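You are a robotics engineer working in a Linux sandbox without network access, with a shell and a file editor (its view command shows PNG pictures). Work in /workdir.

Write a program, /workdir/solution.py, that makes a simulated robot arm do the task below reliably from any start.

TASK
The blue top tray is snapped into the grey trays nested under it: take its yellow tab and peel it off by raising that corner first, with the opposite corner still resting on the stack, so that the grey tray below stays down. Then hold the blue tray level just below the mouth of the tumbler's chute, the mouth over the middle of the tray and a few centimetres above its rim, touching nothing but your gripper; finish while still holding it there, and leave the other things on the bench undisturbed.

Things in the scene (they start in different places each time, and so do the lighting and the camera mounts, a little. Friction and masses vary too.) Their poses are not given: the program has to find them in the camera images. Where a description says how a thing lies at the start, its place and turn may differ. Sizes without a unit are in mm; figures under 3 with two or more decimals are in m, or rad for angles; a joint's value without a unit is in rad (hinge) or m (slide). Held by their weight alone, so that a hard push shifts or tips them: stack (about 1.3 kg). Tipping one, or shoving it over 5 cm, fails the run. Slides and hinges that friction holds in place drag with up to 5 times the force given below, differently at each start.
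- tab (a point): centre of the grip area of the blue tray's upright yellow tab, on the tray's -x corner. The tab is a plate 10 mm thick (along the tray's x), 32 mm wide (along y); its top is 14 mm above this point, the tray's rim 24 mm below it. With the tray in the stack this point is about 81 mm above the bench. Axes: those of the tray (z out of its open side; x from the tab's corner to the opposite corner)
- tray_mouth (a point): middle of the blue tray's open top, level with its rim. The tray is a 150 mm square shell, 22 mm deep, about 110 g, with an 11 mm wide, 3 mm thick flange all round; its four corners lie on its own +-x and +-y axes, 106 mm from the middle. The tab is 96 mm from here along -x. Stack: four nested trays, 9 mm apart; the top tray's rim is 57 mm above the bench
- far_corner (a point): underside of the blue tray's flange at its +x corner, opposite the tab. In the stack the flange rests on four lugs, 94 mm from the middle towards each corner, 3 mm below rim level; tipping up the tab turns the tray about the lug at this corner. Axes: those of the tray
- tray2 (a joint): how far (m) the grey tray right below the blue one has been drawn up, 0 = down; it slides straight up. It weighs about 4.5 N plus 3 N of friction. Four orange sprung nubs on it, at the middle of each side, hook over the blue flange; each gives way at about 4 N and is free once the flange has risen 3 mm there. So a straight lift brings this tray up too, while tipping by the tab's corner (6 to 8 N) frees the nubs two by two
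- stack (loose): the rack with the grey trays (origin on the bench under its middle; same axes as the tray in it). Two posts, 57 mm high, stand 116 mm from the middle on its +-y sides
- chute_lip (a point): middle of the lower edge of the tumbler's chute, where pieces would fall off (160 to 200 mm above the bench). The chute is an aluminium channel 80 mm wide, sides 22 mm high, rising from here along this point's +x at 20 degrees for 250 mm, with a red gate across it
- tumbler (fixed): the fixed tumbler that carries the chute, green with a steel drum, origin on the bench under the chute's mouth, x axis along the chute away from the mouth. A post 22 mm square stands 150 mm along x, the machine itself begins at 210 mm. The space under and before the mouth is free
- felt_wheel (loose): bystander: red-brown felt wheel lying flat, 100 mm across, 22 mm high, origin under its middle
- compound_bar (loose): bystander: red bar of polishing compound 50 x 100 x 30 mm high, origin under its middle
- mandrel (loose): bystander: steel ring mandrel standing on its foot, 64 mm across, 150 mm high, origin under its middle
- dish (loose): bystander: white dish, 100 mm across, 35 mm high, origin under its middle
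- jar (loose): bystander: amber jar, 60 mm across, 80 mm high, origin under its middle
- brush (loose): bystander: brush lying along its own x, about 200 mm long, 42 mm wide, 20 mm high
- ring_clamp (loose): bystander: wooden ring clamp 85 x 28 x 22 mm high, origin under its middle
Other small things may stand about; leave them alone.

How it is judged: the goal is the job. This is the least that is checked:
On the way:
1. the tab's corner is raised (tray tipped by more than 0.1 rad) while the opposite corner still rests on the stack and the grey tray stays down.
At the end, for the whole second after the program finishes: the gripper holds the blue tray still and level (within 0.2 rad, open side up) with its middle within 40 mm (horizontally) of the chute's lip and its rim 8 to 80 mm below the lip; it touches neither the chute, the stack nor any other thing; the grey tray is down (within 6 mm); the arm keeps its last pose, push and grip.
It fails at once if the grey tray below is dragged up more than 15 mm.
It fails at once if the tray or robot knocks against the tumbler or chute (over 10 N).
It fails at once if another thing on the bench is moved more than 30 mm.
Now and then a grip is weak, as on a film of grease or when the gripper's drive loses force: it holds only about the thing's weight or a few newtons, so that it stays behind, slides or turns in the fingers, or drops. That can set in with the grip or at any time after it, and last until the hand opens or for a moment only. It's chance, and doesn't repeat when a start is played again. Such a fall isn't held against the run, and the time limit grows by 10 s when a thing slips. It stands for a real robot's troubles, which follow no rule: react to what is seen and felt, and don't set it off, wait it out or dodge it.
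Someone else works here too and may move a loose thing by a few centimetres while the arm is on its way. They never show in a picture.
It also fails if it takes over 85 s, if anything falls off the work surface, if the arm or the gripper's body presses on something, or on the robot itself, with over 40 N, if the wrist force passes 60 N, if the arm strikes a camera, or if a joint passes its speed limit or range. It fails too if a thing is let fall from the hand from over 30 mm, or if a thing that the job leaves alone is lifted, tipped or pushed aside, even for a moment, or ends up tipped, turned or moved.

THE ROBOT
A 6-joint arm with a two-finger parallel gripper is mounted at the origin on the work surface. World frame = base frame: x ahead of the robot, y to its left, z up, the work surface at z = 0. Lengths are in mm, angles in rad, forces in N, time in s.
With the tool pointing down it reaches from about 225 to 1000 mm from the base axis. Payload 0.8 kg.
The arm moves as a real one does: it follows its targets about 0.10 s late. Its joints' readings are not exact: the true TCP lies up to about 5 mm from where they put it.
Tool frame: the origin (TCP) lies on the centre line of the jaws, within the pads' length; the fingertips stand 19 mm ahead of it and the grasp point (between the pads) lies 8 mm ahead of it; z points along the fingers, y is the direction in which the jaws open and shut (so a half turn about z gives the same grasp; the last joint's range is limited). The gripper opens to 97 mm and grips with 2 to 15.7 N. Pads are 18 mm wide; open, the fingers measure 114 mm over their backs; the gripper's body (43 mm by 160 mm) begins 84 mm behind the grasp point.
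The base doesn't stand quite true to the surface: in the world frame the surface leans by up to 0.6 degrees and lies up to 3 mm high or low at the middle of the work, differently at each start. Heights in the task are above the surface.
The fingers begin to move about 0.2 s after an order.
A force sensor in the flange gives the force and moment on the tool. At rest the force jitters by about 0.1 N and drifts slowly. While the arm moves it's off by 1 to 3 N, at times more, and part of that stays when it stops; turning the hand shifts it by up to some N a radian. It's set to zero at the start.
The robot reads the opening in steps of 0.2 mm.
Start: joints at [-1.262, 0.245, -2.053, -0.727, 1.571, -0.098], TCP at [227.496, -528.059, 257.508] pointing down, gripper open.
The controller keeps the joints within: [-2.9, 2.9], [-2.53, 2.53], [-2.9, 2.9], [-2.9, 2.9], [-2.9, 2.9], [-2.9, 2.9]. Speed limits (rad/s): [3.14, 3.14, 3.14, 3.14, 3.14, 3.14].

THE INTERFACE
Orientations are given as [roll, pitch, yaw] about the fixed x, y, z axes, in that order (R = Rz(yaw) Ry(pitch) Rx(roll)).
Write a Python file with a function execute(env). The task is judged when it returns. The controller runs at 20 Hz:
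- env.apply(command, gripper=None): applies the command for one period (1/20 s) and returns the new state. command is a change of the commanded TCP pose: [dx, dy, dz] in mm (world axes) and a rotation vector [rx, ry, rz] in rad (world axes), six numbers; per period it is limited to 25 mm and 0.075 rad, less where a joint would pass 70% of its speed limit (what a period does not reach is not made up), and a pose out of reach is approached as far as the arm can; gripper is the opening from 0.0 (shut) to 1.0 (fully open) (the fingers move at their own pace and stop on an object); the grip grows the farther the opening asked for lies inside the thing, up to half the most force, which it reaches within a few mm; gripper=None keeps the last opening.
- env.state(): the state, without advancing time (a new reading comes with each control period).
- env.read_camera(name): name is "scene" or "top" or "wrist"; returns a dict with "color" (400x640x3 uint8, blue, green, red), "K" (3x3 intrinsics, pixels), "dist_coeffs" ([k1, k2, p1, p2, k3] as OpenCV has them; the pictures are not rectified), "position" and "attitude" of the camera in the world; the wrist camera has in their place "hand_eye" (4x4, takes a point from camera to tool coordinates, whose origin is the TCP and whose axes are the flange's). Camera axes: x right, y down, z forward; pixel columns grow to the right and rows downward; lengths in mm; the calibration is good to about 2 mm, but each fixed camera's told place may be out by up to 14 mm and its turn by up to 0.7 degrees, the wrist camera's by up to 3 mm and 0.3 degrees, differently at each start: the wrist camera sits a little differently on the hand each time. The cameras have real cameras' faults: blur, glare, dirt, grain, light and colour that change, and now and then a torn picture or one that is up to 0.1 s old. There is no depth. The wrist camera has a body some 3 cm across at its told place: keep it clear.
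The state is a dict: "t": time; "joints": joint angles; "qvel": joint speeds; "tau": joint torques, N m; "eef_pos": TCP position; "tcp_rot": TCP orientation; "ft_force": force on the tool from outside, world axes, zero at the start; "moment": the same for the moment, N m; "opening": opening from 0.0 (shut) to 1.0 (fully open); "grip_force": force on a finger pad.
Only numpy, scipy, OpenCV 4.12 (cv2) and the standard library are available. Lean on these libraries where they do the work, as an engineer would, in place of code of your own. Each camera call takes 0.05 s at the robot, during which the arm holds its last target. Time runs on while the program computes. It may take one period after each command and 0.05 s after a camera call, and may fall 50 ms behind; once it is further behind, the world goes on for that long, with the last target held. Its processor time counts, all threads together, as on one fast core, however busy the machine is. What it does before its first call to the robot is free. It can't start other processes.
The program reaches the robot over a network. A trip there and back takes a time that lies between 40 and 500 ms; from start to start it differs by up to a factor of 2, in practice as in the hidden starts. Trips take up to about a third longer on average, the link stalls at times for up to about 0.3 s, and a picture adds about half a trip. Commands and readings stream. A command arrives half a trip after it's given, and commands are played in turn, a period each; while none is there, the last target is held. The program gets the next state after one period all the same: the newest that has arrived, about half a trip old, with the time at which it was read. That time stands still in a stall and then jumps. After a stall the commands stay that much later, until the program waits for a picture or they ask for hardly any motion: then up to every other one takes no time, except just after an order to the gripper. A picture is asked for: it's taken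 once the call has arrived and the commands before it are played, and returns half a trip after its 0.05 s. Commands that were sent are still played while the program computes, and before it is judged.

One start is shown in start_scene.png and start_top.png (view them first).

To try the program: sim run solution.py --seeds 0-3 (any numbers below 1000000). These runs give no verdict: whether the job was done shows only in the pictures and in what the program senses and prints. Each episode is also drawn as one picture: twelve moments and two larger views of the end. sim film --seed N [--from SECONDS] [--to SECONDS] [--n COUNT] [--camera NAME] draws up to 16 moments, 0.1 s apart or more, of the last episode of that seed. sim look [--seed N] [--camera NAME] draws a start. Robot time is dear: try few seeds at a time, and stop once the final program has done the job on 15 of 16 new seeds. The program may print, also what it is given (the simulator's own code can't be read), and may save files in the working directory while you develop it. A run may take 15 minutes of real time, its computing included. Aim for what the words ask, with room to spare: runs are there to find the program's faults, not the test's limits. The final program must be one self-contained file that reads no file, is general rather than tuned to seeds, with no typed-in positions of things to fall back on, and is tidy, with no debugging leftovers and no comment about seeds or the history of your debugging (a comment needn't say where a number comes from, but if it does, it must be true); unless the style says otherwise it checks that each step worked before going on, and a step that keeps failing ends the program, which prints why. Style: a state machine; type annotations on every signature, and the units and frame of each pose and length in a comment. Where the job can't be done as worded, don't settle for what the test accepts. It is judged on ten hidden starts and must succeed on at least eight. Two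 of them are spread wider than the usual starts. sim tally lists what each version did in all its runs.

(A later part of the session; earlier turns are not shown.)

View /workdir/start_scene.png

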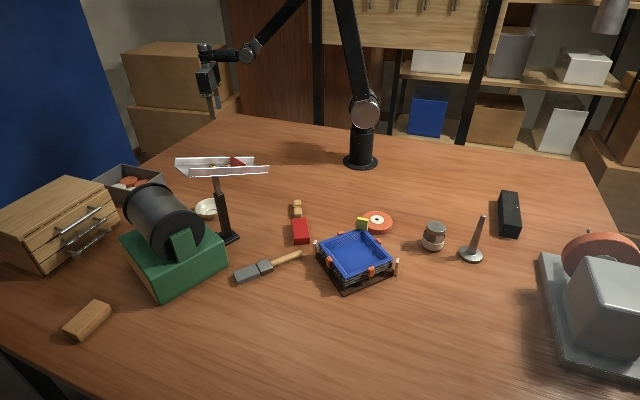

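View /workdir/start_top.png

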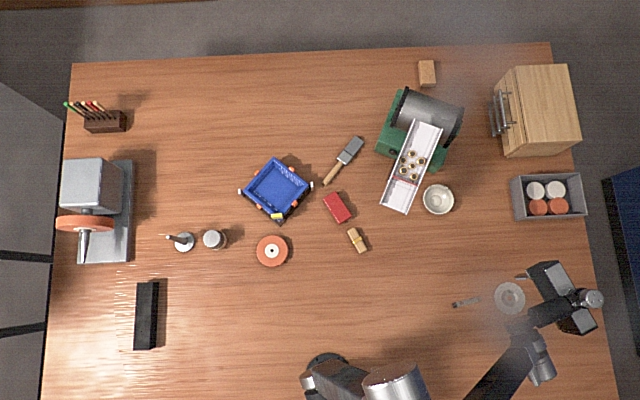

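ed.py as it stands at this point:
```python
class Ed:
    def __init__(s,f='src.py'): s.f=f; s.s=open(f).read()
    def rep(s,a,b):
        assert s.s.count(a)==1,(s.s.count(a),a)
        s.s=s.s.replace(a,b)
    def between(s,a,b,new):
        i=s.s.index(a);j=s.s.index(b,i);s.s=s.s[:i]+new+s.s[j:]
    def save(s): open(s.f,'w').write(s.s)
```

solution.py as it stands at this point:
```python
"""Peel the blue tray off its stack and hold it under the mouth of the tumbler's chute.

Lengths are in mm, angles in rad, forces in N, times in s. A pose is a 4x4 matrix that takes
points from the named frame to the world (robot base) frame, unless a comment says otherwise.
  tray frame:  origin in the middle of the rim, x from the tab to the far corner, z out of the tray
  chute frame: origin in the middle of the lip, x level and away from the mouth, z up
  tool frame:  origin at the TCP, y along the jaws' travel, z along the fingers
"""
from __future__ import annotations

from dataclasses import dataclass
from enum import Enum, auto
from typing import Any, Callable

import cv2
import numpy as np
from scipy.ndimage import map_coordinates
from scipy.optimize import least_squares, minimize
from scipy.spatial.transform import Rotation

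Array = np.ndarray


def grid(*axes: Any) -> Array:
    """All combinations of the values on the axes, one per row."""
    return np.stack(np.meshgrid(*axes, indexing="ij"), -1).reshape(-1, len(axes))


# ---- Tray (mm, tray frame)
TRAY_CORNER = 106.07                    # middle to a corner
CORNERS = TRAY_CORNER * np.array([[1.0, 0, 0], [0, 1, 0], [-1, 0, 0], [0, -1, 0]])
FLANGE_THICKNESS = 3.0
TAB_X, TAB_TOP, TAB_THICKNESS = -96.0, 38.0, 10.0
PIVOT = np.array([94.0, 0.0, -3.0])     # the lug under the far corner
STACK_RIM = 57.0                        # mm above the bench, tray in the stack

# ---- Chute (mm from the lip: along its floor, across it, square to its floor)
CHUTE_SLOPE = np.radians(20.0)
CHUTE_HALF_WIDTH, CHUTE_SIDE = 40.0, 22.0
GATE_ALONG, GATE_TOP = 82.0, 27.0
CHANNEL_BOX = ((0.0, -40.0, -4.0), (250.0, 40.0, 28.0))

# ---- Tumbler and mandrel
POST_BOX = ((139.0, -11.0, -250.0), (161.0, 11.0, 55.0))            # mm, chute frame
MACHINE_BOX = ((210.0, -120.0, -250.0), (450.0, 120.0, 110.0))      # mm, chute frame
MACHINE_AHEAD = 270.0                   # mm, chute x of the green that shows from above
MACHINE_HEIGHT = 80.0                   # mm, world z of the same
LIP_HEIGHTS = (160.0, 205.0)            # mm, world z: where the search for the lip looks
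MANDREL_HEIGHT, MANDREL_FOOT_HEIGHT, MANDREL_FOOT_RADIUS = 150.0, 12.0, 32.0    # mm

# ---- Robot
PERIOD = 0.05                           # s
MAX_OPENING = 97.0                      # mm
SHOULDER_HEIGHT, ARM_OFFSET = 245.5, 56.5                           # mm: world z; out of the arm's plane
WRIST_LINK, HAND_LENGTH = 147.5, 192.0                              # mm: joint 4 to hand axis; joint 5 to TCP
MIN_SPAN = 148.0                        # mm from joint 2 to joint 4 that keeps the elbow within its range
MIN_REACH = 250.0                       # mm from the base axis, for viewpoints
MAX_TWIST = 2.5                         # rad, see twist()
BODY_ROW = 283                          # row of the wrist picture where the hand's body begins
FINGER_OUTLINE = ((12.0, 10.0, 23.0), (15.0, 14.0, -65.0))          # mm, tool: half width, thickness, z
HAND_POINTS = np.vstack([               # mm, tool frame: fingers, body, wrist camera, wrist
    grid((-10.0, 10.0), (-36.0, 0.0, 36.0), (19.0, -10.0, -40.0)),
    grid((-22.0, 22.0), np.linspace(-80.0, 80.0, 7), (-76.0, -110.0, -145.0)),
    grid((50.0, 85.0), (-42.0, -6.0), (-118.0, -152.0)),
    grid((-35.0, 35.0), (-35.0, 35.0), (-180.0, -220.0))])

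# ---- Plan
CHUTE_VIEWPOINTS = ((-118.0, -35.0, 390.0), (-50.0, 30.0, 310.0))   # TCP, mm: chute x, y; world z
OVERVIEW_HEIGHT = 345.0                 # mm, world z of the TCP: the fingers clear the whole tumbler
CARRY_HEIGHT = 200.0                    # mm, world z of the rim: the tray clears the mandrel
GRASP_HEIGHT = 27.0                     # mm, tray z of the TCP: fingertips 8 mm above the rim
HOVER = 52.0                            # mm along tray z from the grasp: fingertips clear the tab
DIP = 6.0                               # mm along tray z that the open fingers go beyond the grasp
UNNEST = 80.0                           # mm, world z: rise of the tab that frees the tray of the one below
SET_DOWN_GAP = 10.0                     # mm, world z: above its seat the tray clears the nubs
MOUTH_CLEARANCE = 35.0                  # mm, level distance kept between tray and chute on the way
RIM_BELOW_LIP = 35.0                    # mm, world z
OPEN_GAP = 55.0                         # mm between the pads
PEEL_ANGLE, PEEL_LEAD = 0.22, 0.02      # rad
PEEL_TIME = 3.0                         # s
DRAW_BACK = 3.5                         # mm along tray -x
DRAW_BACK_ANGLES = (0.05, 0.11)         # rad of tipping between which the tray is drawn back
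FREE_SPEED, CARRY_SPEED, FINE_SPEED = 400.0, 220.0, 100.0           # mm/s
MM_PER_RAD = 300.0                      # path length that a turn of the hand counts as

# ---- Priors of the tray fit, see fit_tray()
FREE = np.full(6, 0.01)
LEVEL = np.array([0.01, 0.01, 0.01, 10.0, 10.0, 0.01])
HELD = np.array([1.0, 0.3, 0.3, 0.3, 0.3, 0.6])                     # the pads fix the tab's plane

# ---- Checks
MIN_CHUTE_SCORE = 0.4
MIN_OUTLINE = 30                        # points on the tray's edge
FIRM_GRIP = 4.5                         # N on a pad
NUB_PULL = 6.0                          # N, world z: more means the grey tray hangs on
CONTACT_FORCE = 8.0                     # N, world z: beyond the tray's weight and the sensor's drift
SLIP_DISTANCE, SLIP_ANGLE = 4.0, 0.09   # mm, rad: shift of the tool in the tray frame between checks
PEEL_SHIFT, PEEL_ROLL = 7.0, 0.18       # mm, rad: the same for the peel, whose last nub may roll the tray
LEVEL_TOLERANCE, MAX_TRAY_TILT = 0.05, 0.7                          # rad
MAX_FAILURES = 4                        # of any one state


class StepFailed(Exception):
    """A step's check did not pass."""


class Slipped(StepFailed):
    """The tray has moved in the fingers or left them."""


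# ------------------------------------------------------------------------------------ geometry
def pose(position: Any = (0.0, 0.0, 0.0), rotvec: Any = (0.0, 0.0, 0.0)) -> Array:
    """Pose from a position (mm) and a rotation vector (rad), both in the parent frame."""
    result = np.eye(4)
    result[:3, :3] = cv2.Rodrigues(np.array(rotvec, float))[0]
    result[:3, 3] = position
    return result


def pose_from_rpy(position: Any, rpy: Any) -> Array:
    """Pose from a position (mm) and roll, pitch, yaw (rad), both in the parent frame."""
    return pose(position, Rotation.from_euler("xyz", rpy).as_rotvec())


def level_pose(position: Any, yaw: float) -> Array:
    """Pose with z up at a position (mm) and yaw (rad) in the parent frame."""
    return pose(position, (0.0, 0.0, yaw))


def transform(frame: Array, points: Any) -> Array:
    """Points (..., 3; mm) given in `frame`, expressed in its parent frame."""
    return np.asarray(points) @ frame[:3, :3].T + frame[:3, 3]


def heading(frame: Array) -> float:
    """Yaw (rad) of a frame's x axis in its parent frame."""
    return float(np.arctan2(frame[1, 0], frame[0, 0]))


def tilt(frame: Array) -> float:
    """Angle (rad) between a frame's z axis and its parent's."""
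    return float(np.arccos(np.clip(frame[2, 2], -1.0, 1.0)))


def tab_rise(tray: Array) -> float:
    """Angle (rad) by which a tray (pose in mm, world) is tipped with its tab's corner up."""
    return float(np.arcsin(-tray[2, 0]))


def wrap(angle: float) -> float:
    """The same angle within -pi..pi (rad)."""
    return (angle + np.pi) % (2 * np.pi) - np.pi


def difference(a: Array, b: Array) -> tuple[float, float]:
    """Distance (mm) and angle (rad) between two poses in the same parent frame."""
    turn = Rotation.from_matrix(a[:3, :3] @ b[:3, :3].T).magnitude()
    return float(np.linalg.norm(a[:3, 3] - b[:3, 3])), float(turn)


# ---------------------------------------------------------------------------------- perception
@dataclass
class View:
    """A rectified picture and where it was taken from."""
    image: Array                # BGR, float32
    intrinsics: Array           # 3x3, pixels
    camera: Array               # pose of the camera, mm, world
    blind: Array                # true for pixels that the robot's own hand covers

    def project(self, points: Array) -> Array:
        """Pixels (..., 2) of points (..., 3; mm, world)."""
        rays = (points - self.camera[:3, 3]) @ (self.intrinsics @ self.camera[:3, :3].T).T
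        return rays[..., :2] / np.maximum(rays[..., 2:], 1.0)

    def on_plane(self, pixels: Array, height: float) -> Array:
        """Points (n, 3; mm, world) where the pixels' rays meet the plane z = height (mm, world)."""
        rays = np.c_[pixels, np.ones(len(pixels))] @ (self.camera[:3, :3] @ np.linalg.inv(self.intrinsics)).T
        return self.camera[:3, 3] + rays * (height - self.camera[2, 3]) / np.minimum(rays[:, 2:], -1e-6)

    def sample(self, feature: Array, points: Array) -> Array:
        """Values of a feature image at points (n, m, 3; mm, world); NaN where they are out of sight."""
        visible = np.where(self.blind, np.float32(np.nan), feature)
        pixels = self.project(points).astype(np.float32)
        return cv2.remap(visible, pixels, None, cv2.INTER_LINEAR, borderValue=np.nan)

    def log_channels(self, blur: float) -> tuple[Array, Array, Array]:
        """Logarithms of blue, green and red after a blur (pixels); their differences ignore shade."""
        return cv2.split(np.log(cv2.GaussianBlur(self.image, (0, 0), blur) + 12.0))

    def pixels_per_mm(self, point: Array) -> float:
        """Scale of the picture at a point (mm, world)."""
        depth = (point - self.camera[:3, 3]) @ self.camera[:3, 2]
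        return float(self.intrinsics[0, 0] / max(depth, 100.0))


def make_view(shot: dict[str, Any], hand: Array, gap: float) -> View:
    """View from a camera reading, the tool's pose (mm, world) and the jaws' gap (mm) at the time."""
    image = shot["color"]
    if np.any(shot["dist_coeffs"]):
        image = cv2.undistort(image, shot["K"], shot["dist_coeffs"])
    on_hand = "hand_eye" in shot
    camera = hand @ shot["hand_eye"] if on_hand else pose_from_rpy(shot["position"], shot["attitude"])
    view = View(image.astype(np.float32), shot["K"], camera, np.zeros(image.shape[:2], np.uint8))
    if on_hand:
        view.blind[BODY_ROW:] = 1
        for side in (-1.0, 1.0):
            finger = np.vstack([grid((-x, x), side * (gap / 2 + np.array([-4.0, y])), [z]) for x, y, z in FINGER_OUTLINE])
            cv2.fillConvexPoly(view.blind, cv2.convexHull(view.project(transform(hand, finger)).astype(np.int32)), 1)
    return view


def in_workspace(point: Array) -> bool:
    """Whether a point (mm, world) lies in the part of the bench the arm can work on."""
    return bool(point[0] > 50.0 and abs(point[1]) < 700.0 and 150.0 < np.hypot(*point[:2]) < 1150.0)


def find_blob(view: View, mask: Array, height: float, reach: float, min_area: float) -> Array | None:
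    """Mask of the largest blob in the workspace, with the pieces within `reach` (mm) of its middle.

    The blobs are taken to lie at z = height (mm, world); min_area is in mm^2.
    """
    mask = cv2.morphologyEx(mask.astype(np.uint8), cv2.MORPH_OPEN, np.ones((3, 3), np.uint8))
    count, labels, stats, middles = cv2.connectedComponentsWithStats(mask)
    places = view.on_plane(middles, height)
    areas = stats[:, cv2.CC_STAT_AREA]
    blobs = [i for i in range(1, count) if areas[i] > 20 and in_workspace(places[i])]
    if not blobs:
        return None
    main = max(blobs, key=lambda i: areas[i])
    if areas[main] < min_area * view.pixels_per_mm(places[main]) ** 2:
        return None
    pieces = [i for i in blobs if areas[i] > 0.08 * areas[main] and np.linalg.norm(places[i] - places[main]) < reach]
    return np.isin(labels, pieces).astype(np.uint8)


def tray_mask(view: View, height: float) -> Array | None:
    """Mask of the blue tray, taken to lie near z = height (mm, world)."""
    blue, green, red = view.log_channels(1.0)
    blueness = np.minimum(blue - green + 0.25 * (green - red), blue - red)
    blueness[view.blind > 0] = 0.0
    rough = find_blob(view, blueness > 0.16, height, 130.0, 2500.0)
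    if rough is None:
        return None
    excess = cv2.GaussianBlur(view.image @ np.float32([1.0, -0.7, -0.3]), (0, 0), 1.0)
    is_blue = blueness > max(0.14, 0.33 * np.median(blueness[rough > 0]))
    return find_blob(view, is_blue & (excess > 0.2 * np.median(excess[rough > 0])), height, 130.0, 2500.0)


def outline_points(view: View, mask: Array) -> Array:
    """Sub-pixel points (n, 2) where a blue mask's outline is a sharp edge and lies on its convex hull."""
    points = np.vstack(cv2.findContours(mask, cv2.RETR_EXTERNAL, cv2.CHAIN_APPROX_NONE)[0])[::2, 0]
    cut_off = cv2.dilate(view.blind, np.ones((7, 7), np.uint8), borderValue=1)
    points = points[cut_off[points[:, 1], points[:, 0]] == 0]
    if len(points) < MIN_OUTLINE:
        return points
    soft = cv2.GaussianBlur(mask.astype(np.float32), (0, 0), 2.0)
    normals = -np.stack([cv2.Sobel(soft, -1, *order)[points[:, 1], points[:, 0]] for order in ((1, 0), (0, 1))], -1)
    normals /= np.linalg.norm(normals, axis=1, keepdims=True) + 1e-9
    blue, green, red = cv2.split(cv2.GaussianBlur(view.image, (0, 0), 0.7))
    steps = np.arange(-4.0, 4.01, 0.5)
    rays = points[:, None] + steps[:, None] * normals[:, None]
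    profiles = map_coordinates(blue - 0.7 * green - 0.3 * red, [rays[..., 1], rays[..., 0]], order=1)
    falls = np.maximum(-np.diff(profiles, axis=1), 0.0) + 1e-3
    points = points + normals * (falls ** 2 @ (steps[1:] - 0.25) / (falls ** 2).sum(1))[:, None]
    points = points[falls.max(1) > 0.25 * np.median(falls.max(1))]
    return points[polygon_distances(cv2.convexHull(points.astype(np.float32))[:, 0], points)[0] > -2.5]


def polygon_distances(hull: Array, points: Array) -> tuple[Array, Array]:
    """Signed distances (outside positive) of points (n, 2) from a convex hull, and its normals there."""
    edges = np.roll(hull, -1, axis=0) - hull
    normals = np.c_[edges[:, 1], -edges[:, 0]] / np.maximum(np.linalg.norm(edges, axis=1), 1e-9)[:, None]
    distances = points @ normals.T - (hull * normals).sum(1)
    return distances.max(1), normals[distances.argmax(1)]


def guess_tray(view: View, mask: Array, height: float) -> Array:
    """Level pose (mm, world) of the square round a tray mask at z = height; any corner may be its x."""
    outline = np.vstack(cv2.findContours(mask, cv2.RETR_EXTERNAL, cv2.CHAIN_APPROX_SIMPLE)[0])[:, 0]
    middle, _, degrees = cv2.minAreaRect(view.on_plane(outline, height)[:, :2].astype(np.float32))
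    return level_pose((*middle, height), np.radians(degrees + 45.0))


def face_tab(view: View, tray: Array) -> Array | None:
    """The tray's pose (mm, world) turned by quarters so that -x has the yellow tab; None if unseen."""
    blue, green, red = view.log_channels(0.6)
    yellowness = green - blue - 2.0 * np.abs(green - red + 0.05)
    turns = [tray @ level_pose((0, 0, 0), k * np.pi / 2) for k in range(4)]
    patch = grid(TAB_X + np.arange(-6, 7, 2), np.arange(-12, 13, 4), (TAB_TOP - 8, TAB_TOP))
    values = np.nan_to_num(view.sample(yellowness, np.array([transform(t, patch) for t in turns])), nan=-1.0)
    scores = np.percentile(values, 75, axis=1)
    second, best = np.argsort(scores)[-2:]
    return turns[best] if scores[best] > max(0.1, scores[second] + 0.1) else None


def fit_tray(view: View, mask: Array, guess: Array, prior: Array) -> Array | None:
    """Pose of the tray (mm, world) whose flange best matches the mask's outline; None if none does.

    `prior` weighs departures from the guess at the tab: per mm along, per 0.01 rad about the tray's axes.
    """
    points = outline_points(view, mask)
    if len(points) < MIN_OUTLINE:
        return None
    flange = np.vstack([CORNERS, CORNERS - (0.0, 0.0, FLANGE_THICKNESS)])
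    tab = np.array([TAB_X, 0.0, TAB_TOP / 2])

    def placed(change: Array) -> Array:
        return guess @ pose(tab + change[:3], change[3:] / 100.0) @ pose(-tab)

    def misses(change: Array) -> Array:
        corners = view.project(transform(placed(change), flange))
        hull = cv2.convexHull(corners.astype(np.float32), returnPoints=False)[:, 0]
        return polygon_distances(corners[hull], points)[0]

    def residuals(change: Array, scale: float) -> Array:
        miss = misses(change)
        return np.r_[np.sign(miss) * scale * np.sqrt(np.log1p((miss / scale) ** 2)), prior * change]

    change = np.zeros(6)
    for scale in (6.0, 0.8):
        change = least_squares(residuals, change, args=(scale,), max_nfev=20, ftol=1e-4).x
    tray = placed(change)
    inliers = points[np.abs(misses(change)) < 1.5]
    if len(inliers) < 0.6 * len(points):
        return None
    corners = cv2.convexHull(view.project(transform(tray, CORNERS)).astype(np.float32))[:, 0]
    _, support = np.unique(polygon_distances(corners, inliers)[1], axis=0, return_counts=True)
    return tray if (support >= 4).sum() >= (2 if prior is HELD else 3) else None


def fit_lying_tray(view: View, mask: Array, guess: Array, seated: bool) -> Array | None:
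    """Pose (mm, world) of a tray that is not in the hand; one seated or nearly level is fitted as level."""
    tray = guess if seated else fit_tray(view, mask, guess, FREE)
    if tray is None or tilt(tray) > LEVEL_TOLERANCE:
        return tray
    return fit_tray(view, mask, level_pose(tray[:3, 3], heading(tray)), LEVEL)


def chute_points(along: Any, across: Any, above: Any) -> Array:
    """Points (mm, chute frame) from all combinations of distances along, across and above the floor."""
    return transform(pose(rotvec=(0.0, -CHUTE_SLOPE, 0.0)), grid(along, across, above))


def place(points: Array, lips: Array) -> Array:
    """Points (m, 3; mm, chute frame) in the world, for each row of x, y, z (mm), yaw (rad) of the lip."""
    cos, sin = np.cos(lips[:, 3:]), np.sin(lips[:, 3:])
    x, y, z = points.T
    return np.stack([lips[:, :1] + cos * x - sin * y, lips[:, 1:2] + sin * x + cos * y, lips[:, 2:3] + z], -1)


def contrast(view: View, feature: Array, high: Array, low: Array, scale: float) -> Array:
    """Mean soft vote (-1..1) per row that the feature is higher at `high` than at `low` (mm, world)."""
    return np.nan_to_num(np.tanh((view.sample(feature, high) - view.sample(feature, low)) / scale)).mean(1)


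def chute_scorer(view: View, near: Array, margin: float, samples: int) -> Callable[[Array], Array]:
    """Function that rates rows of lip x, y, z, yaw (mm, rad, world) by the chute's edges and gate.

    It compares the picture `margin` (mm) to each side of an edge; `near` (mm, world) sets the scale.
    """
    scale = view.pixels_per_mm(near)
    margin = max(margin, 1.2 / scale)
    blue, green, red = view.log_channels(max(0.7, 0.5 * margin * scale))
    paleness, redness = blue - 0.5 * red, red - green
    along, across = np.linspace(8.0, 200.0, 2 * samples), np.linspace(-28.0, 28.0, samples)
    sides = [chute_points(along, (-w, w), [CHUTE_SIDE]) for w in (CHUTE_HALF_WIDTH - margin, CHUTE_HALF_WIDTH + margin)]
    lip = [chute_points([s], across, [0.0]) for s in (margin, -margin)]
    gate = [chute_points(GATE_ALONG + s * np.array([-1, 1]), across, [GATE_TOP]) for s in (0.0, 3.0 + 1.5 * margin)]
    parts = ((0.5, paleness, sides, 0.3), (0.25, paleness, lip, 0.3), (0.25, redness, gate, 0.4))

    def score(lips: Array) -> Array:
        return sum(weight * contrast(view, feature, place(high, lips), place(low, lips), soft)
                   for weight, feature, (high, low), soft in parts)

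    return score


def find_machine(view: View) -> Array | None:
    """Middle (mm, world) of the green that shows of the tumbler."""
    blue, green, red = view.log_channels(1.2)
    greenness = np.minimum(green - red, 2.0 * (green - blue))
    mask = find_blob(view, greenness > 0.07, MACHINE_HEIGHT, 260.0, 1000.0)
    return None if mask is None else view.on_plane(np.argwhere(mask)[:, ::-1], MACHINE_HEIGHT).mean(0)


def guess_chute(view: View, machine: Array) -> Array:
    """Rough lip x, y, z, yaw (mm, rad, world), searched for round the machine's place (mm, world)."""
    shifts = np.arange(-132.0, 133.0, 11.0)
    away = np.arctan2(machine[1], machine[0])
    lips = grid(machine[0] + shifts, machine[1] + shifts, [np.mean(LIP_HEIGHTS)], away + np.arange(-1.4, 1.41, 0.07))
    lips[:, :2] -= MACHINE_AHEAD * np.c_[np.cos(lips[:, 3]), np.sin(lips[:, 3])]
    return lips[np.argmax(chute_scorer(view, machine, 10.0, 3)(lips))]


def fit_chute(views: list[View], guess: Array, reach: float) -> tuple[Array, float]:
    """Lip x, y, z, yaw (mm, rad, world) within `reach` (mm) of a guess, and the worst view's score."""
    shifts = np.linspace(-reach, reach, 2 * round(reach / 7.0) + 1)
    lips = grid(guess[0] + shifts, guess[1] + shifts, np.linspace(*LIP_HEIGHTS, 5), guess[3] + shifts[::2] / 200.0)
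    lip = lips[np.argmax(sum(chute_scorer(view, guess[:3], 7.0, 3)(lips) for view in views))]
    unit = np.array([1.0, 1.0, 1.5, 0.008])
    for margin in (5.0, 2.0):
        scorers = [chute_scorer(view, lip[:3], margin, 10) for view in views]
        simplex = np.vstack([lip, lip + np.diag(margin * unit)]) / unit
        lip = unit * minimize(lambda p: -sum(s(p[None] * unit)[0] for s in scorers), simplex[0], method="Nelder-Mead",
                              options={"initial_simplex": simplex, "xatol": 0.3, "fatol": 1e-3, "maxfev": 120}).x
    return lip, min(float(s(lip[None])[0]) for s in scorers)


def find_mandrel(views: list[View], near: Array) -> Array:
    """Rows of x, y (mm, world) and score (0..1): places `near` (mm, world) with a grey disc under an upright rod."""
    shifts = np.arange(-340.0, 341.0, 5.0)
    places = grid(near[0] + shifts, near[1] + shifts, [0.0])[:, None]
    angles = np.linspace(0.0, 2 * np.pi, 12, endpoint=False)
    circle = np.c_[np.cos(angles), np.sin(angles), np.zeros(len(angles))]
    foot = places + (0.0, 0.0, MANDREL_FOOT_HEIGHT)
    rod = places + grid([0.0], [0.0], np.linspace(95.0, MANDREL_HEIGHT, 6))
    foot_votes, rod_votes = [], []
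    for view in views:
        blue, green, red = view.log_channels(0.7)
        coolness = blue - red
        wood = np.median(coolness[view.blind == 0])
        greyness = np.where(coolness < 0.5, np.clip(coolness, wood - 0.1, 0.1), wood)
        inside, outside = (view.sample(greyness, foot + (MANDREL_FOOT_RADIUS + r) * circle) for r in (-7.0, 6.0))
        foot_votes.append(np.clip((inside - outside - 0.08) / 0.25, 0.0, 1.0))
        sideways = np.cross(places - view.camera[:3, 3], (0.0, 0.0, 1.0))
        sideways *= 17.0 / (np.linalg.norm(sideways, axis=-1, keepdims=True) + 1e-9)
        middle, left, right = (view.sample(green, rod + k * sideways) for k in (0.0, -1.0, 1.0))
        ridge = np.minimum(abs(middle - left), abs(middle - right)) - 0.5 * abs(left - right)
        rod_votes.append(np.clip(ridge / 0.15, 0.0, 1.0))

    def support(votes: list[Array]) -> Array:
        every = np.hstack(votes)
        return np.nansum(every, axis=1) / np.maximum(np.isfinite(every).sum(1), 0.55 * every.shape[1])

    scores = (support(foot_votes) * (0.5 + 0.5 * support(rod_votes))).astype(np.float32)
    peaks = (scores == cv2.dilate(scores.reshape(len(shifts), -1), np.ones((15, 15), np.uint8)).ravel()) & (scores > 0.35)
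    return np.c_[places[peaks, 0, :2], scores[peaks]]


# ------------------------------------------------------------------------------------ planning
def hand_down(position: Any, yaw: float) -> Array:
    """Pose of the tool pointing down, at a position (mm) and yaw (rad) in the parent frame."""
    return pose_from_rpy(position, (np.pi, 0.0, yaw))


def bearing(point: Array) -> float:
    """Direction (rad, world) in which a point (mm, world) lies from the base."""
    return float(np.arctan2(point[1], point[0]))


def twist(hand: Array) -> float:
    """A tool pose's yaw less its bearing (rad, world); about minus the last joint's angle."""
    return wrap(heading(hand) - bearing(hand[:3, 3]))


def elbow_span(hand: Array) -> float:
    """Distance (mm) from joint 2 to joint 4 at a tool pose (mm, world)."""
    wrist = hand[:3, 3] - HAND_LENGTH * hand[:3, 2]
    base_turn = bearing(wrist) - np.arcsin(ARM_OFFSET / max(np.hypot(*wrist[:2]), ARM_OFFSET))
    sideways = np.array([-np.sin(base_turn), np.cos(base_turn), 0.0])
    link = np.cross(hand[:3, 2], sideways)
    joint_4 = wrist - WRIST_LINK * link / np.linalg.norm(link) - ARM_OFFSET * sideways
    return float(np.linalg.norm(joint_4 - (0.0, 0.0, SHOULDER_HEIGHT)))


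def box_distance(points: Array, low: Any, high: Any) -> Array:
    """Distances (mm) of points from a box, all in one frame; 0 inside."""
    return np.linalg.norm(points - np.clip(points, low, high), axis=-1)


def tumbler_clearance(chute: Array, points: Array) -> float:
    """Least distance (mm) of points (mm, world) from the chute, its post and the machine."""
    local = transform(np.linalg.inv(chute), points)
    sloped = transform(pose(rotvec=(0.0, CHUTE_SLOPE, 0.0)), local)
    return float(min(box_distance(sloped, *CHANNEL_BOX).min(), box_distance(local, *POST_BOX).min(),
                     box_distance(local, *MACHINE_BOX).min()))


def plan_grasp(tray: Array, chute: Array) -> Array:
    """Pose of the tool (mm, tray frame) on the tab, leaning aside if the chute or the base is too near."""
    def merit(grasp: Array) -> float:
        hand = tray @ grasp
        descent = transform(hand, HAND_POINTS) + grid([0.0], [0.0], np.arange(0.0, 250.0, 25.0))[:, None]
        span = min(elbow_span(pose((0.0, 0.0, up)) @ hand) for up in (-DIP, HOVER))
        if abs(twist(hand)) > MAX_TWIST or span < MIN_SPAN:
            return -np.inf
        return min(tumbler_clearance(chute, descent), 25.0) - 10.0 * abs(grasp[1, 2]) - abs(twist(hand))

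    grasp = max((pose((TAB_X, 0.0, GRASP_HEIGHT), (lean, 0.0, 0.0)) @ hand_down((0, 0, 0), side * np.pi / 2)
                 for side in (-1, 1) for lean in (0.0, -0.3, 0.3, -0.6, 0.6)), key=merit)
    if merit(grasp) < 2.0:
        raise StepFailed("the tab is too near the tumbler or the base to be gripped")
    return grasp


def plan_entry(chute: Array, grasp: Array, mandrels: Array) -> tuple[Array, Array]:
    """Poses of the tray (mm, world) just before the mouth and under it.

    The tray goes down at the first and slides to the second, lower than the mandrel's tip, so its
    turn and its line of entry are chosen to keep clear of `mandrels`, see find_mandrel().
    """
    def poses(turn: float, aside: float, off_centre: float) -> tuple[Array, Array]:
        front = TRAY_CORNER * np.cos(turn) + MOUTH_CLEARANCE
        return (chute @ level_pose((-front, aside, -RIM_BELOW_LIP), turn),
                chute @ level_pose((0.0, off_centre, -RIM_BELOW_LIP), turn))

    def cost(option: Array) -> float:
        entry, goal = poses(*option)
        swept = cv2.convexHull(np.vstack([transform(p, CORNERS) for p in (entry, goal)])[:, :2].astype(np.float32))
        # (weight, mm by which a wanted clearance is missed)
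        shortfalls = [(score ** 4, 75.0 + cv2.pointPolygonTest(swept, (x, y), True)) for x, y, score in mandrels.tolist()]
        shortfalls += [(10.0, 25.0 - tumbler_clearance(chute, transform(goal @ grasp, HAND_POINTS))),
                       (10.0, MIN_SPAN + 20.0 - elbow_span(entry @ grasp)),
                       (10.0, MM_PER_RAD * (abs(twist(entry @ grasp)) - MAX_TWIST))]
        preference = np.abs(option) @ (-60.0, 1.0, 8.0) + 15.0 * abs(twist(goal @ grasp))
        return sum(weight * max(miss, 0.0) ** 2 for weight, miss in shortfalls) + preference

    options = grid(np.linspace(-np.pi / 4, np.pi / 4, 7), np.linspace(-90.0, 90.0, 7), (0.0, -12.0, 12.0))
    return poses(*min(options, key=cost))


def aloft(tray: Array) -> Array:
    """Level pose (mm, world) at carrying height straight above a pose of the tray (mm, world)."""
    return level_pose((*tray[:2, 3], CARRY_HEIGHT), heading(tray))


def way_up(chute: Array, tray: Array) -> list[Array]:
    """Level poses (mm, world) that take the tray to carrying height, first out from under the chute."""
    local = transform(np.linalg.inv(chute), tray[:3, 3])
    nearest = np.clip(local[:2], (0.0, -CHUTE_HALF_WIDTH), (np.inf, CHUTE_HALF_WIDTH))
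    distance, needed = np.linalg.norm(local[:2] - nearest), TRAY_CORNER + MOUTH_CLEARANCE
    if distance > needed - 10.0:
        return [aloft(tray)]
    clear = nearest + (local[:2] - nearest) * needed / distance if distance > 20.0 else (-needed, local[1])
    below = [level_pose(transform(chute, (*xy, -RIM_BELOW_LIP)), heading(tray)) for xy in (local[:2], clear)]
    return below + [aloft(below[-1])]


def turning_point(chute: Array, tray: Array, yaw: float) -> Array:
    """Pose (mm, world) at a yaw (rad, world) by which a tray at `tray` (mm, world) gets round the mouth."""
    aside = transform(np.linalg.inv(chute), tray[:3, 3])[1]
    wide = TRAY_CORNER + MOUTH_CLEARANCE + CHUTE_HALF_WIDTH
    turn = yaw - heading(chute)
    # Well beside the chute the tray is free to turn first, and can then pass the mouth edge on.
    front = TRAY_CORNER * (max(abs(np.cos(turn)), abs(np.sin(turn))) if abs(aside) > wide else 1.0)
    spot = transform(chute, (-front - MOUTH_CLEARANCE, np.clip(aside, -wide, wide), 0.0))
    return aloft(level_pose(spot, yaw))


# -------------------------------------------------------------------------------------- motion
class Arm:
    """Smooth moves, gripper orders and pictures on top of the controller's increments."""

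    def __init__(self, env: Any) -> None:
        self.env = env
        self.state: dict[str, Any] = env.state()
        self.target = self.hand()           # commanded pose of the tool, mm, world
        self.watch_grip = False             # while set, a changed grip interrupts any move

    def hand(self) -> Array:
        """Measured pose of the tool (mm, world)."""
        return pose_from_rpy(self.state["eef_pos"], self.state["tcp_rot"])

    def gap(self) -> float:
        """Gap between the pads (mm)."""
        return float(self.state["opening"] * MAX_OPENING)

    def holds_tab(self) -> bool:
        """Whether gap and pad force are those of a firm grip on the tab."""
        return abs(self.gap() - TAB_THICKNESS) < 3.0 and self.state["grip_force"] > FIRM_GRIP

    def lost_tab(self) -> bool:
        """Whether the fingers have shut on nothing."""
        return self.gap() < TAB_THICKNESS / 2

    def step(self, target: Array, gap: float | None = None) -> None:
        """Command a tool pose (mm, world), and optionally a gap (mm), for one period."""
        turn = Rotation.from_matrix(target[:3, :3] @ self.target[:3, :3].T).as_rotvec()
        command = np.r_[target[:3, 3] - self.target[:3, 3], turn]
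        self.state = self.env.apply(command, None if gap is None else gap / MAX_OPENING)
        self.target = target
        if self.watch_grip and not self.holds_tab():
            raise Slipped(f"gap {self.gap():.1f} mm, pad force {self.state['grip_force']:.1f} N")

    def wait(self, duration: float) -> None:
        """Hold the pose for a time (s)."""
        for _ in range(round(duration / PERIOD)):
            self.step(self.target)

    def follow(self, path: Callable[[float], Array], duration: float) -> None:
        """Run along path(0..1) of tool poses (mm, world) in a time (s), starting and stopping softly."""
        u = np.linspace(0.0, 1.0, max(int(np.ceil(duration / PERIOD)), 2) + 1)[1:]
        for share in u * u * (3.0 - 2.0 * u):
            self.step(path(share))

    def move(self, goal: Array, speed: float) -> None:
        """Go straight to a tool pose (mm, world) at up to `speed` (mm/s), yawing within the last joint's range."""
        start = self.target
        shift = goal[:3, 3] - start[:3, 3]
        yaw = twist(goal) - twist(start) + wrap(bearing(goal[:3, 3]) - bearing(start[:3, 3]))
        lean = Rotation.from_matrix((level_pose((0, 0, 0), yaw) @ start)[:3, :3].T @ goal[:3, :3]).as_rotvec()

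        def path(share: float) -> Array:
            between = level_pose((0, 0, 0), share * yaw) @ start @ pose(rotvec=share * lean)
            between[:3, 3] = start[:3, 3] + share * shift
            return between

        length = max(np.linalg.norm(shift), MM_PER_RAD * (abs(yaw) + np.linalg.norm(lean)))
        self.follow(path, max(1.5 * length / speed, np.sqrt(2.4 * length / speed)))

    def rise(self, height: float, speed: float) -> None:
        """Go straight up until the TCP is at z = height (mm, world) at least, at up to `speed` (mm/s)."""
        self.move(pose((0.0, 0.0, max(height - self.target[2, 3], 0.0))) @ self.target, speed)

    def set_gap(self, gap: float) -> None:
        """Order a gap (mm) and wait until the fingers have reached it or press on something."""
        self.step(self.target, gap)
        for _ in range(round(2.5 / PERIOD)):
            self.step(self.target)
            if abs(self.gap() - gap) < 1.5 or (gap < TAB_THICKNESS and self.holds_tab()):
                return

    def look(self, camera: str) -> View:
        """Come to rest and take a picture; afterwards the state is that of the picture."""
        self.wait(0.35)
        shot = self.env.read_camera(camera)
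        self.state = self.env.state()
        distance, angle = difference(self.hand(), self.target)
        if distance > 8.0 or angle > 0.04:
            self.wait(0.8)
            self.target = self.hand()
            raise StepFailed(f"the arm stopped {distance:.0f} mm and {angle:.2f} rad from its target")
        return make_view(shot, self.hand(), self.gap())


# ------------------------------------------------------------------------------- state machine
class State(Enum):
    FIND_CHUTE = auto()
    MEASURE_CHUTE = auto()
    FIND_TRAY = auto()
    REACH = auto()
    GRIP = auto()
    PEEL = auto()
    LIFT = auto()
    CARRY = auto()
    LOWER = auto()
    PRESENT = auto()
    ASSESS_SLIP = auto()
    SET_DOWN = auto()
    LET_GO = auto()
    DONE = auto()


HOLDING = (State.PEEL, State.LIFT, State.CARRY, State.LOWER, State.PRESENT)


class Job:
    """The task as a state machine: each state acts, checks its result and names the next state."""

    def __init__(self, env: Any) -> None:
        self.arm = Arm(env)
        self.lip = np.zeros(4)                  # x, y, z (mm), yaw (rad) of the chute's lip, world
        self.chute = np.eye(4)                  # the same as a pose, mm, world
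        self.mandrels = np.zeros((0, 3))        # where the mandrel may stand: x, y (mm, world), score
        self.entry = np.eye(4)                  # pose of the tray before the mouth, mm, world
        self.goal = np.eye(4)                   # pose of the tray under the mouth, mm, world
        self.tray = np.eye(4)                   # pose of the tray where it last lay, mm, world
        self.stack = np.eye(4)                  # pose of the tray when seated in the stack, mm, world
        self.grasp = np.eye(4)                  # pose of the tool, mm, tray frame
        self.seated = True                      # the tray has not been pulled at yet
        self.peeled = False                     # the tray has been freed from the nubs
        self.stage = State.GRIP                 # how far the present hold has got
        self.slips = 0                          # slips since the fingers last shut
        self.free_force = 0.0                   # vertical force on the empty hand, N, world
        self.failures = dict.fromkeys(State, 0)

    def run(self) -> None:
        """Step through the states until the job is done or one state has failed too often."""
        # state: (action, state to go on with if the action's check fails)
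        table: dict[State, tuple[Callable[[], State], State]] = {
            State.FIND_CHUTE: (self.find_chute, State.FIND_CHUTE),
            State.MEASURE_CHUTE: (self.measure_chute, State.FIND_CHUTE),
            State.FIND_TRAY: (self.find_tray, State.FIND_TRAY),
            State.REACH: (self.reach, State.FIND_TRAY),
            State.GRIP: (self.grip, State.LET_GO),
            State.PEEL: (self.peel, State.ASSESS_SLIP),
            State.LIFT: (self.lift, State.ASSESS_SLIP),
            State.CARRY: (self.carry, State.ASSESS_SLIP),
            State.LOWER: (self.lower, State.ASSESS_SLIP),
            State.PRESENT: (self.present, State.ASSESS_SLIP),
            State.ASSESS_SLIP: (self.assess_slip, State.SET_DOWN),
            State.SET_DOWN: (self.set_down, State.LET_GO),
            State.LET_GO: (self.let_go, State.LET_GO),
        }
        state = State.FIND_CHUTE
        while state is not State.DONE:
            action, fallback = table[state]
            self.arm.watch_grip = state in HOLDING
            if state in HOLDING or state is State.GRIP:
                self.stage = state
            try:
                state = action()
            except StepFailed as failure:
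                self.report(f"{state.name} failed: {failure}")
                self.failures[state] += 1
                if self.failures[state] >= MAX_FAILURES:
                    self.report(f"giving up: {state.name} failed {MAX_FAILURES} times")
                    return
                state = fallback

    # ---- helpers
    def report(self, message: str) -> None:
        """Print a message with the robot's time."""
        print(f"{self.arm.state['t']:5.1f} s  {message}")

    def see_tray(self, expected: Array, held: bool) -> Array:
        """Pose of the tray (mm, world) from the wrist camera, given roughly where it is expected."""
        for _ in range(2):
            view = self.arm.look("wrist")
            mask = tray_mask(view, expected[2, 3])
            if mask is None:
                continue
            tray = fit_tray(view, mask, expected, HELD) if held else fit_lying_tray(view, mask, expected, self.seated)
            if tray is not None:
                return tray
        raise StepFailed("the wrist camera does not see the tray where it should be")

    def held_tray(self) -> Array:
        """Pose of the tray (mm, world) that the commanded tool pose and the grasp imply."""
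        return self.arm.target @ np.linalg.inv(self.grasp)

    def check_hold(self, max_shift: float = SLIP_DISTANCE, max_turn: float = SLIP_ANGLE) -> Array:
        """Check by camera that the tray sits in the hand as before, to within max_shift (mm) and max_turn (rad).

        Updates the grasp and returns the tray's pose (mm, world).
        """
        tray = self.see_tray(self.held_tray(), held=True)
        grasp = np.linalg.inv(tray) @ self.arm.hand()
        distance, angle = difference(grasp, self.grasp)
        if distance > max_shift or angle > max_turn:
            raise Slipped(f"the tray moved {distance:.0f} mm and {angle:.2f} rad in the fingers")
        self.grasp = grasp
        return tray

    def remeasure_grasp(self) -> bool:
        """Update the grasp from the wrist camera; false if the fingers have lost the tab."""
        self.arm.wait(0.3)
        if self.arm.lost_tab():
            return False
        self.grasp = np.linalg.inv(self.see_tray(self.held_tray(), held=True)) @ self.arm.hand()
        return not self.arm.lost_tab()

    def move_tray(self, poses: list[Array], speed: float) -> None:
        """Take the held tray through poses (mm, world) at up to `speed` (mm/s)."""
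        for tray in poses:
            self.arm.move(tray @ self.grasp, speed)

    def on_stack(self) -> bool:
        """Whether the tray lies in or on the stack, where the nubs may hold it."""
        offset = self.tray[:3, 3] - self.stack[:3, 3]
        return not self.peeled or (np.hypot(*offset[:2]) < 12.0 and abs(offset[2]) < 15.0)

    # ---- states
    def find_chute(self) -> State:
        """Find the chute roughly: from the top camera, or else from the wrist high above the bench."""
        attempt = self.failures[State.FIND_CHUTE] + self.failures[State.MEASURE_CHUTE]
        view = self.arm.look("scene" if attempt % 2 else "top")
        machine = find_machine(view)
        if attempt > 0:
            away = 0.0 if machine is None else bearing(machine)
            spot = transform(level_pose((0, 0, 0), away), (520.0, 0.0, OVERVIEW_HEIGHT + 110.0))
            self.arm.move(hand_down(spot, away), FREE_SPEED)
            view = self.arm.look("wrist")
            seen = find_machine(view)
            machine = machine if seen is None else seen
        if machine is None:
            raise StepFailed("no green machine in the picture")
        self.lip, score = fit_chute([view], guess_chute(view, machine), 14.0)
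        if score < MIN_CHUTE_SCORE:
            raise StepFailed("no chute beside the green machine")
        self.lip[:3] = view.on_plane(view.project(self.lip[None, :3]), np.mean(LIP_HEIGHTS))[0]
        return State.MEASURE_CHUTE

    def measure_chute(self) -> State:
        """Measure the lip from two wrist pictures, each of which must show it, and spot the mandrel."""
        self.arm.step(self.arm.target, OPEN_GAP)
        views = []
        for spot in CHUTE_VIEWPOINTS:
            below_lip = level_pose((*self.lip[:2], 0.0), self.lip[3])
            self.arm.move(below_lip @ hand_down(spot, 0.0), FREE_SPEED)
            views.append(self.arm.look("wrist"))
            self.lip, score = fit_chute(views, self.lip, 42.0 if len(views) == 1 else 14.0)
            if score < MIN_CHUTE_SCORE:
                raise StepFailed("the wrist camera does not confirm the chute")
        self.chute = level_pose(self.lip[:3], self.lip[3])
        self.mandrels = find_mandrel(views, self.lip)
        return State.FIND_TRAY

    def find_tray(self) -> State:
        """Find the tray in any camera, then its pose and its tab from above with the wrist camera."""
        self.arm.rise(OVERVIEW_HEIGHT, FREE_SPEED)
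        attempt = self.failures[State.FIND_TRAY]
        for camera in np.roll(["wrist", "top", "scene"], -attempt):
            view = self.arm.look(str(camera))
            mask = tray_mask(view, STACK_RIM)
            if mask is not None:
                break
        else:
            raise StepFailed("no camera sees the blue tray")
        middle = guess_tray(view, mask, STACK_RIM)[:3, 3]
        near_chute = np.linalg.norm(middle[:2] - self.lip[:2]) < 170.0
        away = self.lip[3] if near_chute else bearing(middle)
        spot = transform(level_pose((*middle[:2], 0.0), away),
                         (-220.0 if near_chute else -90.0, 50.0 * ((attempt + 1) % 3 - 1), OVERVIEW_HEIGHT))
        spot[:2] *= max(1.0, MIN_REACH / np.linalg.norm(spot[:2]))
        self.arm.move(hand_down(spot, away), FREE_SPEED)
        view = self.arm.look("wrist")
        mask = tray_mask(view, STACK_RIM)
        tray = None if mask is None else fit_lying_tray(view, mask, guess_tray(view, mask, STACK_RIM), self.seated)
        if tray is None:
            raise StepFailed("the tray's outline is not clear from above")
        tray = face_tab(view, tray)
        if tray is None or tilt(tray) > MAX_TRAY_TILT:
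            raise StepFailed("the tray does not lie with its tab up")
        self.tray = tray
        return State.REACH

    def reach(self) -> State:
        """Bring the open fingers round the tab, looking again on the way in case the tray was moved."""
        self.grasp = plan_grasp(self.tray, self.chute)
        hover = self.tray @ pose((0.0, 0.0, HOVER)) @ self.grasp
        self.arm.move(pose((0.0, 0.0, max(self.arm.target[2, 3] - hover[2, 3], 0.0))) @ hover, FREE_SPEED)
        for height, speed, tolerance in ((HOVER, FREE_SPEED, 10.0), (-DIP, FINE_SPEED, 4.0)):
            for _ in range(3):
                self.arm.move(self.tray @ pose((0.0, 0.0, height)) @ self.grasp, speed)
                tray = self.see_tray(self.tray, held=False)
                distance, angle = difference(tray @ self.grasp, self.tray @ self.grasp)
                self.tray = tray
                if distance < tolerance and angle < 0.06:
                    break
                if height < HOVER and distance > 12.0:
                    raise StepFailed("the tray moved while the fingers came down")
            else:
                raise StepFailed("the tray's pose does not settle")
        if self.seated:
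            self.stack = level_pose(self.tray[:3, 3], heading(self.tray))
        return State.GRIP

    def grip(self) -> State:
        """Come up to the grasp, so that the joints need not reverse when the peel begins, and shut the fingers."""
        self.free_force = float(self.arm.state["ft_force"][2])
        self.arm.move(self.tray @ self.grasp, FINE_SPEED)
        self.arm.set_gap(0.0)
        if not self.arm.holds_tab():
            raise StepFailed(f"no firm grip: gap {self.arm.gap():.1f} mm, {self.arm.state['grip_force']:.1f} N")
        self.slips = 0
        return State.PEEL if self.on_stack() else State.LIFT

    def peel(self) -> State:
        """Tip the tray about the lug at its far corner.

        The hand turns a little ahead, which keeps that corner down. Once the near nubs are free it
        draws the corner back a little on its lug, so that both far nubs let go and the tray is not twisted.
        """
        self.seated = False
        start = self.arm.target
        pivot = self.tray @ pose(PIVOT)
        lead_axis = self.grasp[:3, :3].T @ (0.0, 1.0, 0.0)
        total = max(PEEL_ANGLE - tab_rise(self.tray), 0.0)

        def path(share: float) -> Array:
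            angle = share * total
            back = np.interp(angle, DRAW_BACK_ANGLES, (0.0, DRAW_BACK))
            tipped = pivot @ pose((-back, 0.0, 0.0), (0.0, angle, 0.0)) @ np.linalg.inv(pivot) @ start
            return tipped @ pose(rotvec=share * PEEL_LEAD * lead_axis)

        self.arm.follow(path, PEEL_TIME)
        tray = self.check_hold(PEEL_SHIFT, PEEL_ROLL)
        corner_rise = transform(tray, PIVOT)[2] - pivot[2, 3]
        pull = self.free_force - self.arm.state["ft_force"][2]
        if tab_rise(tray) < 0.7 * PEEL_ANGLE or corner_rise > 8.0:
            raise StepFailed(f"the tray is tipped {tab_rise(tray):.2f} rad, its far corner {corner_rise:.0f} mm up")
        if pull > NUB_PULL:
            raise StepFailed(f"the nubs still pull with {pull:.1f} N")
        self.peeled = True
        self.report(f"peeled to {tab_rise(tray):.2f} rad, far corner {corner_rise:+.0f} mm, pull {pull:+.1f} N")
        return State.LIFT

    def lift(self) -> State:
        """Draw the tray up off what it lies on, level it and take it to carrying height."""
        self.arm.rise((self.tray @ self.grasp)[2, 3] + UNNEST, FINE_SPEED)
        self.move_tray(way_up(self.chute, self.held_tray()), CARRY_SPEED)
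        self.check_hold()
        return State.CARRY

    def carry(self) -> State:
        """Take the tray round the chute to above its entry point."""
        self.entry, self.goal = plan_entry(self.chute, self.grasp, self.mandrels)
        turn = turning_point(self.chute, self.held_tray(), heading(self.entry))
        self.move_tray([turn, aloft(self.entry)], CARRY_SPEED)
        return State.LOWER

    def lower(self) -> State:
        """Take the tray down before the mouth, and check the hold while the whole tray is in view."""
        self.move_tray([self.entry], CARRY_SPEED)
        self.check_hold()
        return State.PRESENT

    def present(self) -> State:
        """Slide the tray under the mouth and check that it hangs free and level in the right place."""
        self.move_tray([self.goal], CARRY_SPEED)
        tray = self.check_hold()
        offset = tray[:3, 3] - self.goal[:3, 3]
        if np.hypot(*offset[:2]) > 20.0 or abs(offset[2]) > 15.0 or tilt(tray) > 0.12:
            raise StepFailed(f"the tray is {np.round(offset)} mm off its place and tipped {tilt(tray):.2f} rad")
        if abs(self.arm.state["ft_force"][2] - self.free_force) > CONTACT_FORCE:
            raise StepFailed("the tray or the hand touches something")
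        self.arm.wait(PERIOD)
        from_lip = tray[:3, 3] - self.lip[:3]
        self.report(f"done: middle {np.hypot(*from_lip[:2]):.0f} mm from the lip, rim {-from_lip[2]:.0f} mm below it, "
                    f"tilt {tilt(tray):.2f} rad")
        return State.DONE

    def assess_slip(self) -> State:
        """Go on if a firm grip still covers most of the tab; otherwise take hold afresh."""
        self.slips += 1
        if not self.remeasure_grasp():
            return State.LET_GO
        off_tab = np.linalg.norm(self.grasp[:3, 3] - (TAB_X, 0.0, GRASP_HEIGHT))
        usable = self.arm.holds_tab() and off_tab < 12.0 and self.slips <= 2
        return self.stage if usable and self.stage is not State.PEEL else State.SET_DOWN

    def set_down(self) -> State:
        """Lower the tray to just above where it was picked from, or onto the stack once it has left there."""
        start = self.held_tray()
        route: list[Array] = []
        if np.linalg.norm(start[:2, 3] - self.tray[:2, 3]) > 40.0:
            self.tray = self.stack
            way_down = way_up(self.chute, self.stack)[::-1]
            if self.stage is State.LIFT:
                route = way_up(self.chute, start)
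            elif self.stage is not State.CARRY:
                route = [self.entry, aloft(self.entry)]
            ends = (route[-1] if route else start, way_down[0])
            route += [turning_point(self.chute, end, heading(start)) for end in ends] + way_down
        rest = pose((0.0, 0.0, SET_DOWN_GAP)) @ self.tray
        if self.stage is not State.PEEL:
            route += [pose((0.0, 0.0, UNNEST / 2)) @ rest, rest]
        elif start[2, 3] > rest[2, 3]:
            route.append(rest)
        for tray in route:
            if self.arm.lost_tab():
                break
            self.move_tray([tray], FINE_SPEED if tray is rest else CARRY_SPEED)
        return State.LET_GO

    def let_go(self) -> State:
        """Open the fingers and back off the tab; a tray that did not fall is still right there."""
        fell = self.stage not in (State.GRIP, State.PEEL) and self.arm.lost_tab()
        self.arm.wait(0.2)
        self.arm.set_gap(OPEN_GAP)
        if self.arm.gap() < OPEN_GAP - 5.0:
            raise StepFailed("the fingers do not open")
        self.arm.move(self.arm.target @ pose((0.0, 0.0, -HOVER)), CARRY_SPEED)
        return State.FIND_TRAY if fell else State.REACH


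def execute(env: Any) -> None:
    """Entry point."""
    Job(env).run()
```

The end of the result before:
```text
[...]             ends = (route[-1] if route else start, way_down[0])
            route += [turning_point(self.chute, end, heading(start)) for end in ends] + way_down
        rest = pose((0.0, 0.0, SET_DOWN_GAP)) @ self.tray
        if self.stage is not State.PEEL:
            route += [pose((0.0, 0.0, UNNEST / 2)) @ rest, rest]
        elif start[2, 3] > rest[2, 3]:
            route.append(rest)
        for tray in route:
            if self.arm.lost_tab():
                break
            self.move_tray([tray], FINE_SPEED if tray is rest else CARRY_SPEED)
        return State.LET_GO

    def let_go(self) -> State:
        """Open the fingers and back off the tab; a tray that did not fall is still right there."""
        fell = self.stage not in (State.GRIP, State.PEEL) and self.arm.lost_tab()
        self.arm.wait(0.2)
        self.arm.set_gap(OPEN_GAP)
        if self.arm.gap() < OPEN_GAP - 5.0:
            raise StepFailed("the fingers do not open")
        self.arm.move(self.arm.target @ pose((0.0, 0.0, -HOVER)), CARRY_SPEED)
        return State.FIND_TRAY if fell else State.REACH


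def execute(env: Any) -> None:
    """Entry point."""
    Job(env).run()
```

```bash
cd /workdir; python3 - <<'E'
from ed import *
for f in ('solution.py','src.py'):
    e=Ed(f)
    e.rep("""        self.slips += 1
""","""        self.slips += 1
        before = self.grasp
""")
    e.rep("""        usable = self.arm.holds_tab() and off_tab < 12.0 and self.slips <= 2
""","""        _, turn = difference(self.grasp, before)
        usable = self.arm.holds_tab() and off_tab < 12.0 and turn < 0.3 and self.slips <= 2
""")
    e.rep("""            finger = np.vstack([grid((-x, x), side * (gap / 2 + np.array([-4.0, y])), [z]) for x, y, z in FINGER_OUTLINE])
""","""            finger = np.vstack([grid((-x, x), (side * (gap / 2 - 4.0), side * (gap / 2 + y)), [z])
                                for x, y, z in FINGER_OUTLINE])
""")
    e.rep("""    peaks = (scores == cv2.dilate(scores.reshape(len(shifts), -1), np.ones((15, 15), np.uint8)).ravel()) & (scores > 0.35)
""","""    local_best = cv2.dilate(scores.reshape(len(shifts), -1), np.ones((15, 15), np.uint8)).ravel()
    peaks = (scores == local_best) & (scores > 0.35)
""")
    e.rep("""        shortfalls = [(score ** 4, 75.0 + cv2.pointPolygonTest(swept, (x, y), True)) for x, y, score in mandrels.tolist()]
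""","""        shortfalls = [(score ** 4, 75.0 + cv2.pointPolygonTest(swept, (x, y), True))
                      for x, y, score in mandrels.tolist()]
""")
    e.rep("""(0.0, -12.0, 12.0))
""","""(0.0, -12.0, 12.0))
""")
    e.rep("    def poses(turn","    # An option is the tray's yaw (rad) and its y (mm) at the entry and at the goal, all in the chute frame.\n    def poses(turn")
    e.save()
E
awk 'length>120{print FILENAME": "FNR": "length}' solution.py; grep -n "DEBUG\|desc(" solution.py; sim run solution.py --seeds 1000-1007 | sed 's/(forces.*limit)//' | grep -v printed
```

```text
seed 1000: ran (31.42 s, 1.02 s of it while the program computed)
  peaks : {'wrist_N': 5.65, 'joint_speed': 0.3}
     20.4 s  peeled to 0.20 rad, far corner +2 mm, pull -1.5 N
     29.8 s  done: middle 0 mm from the lip, rim 35 mm below it, tilt 0.01 rad
seed 1001: ran (42.42 s, 1.02 s of it while the program computed)
  peaks : {'wrist_N': 6.29, 'joint_speed': 0.37}
      0.6 s  FIND_CHUTE failed: no green machine in the picture
     21.2 s  PEEL failed: gap 6.3 mm, pad force 6.4 N
     32.0 s  peeled to 0.22 rad, far corner +1 mm, pull +1.1 N
     40.9 s  done: middle 0 mm from the lip, rim 35 mm below it, tilt 0.02 rad
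seed 1002: ran (39.25 s, 0.85 s of it while the program computed)
  peaks : {'wrist_N': 5.98, 'joint_speed': 0.33}
     17.8 s  PEEL failed: gap 3.3 mm, pad force 0.2 N
     28.8 s  peeled to 0.21 rad, far corner +1 mm, pull -0.4 N
     37.7 s  done: middle 0 mm from the lip, rim 34 mm below it, tilt 0.01 rad
seed 1003: ran (33.53 s, 0.74 s of it while the program computed)
  peaks : {'wrist_N': 6.06, 'joint_speed': 0.35}
     22.0 s  peeled to 0.21 rad, far corner +2 mm, pull -0.3 N
     32.0 s  done: middle 13 mm from the lip, rim 35 mm below it, tilt 0.01 rad
seed 1004: ran (34.43 s, 1.11 s of it while the program computed)
  peaks : {'wrist_N': 6.32, 'joint_speed': 0.33}
     21.3 s  peeled to 0.21 rad, far corner +2 mm, pull +0.7 N
     28.5 s  LOWER failed: the tray moved 4 mm and 0.08 rad in the fingers
     32.9 s  done: middle 1 mm from the lip, rim 35 mm below it, tilt 0.01 rad
seed 1005: ran (31.82 s, 1.13 s of it while the program computed)
  peaks : {'wrist_N': 7.7, 'joint_speed': 0.33}
     20.9 s  peeled to 0.21 rad, far corner +2 mm, pull +0.3 N
     30.3 s  done: middle 1 mm from the lip, rim 36 mm below it, tilt 0.04 rad
seed 1006: ran (30.87 s, 1.23 s of it while the program computed)
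  peaks : {'wrist_N': 5.96, 'joint_speed': 0.36}
     19.8 s  peeled to 0.20 rad, far corner +1 mm, pull +0.4 N
     29.4 s  done: middle 0 mm from the lip, rim 34 mm below it, tilt 0.01 rad
seed 1007: ran (39.39 s, 1.04 s of it while the program computed)
  peaks : {'wrist_N': 5.93, 'joint_speed': 0.33}
     18.1 s  PEEL failed: gap 3.3 mm, pad force 0.3 N
     29.2 s  peeled to 0.20 rad, far corner +2 mm, pull +1.1 N
     37.9 s  done: middle 1 mm from the lip, rim 35 mm below it, tilt 0.01 rad
seed 1000 drawn, picture: /workdir/pics/film_45_1000.png
seed 1001 drawn, picture: /workdir/pics/film_45_1001.png
seed 1002 drawn, picture: /workdir/pics/film_45_1002.png
seed 1003 drawn, picture: /workdir/pics/film_45_1003.png
seed 1004 drawn, picture: /workdir/pics/film_45_1004.png
seed 1005 drawn, picture: /workdir/pics/film_45_1005.png
seed 1006 drawn, picture: /workdir/pics/film_45_1006.png
seed 1007 drawn, picture: /workdir/pics/film_45_1007.png
8 run
```

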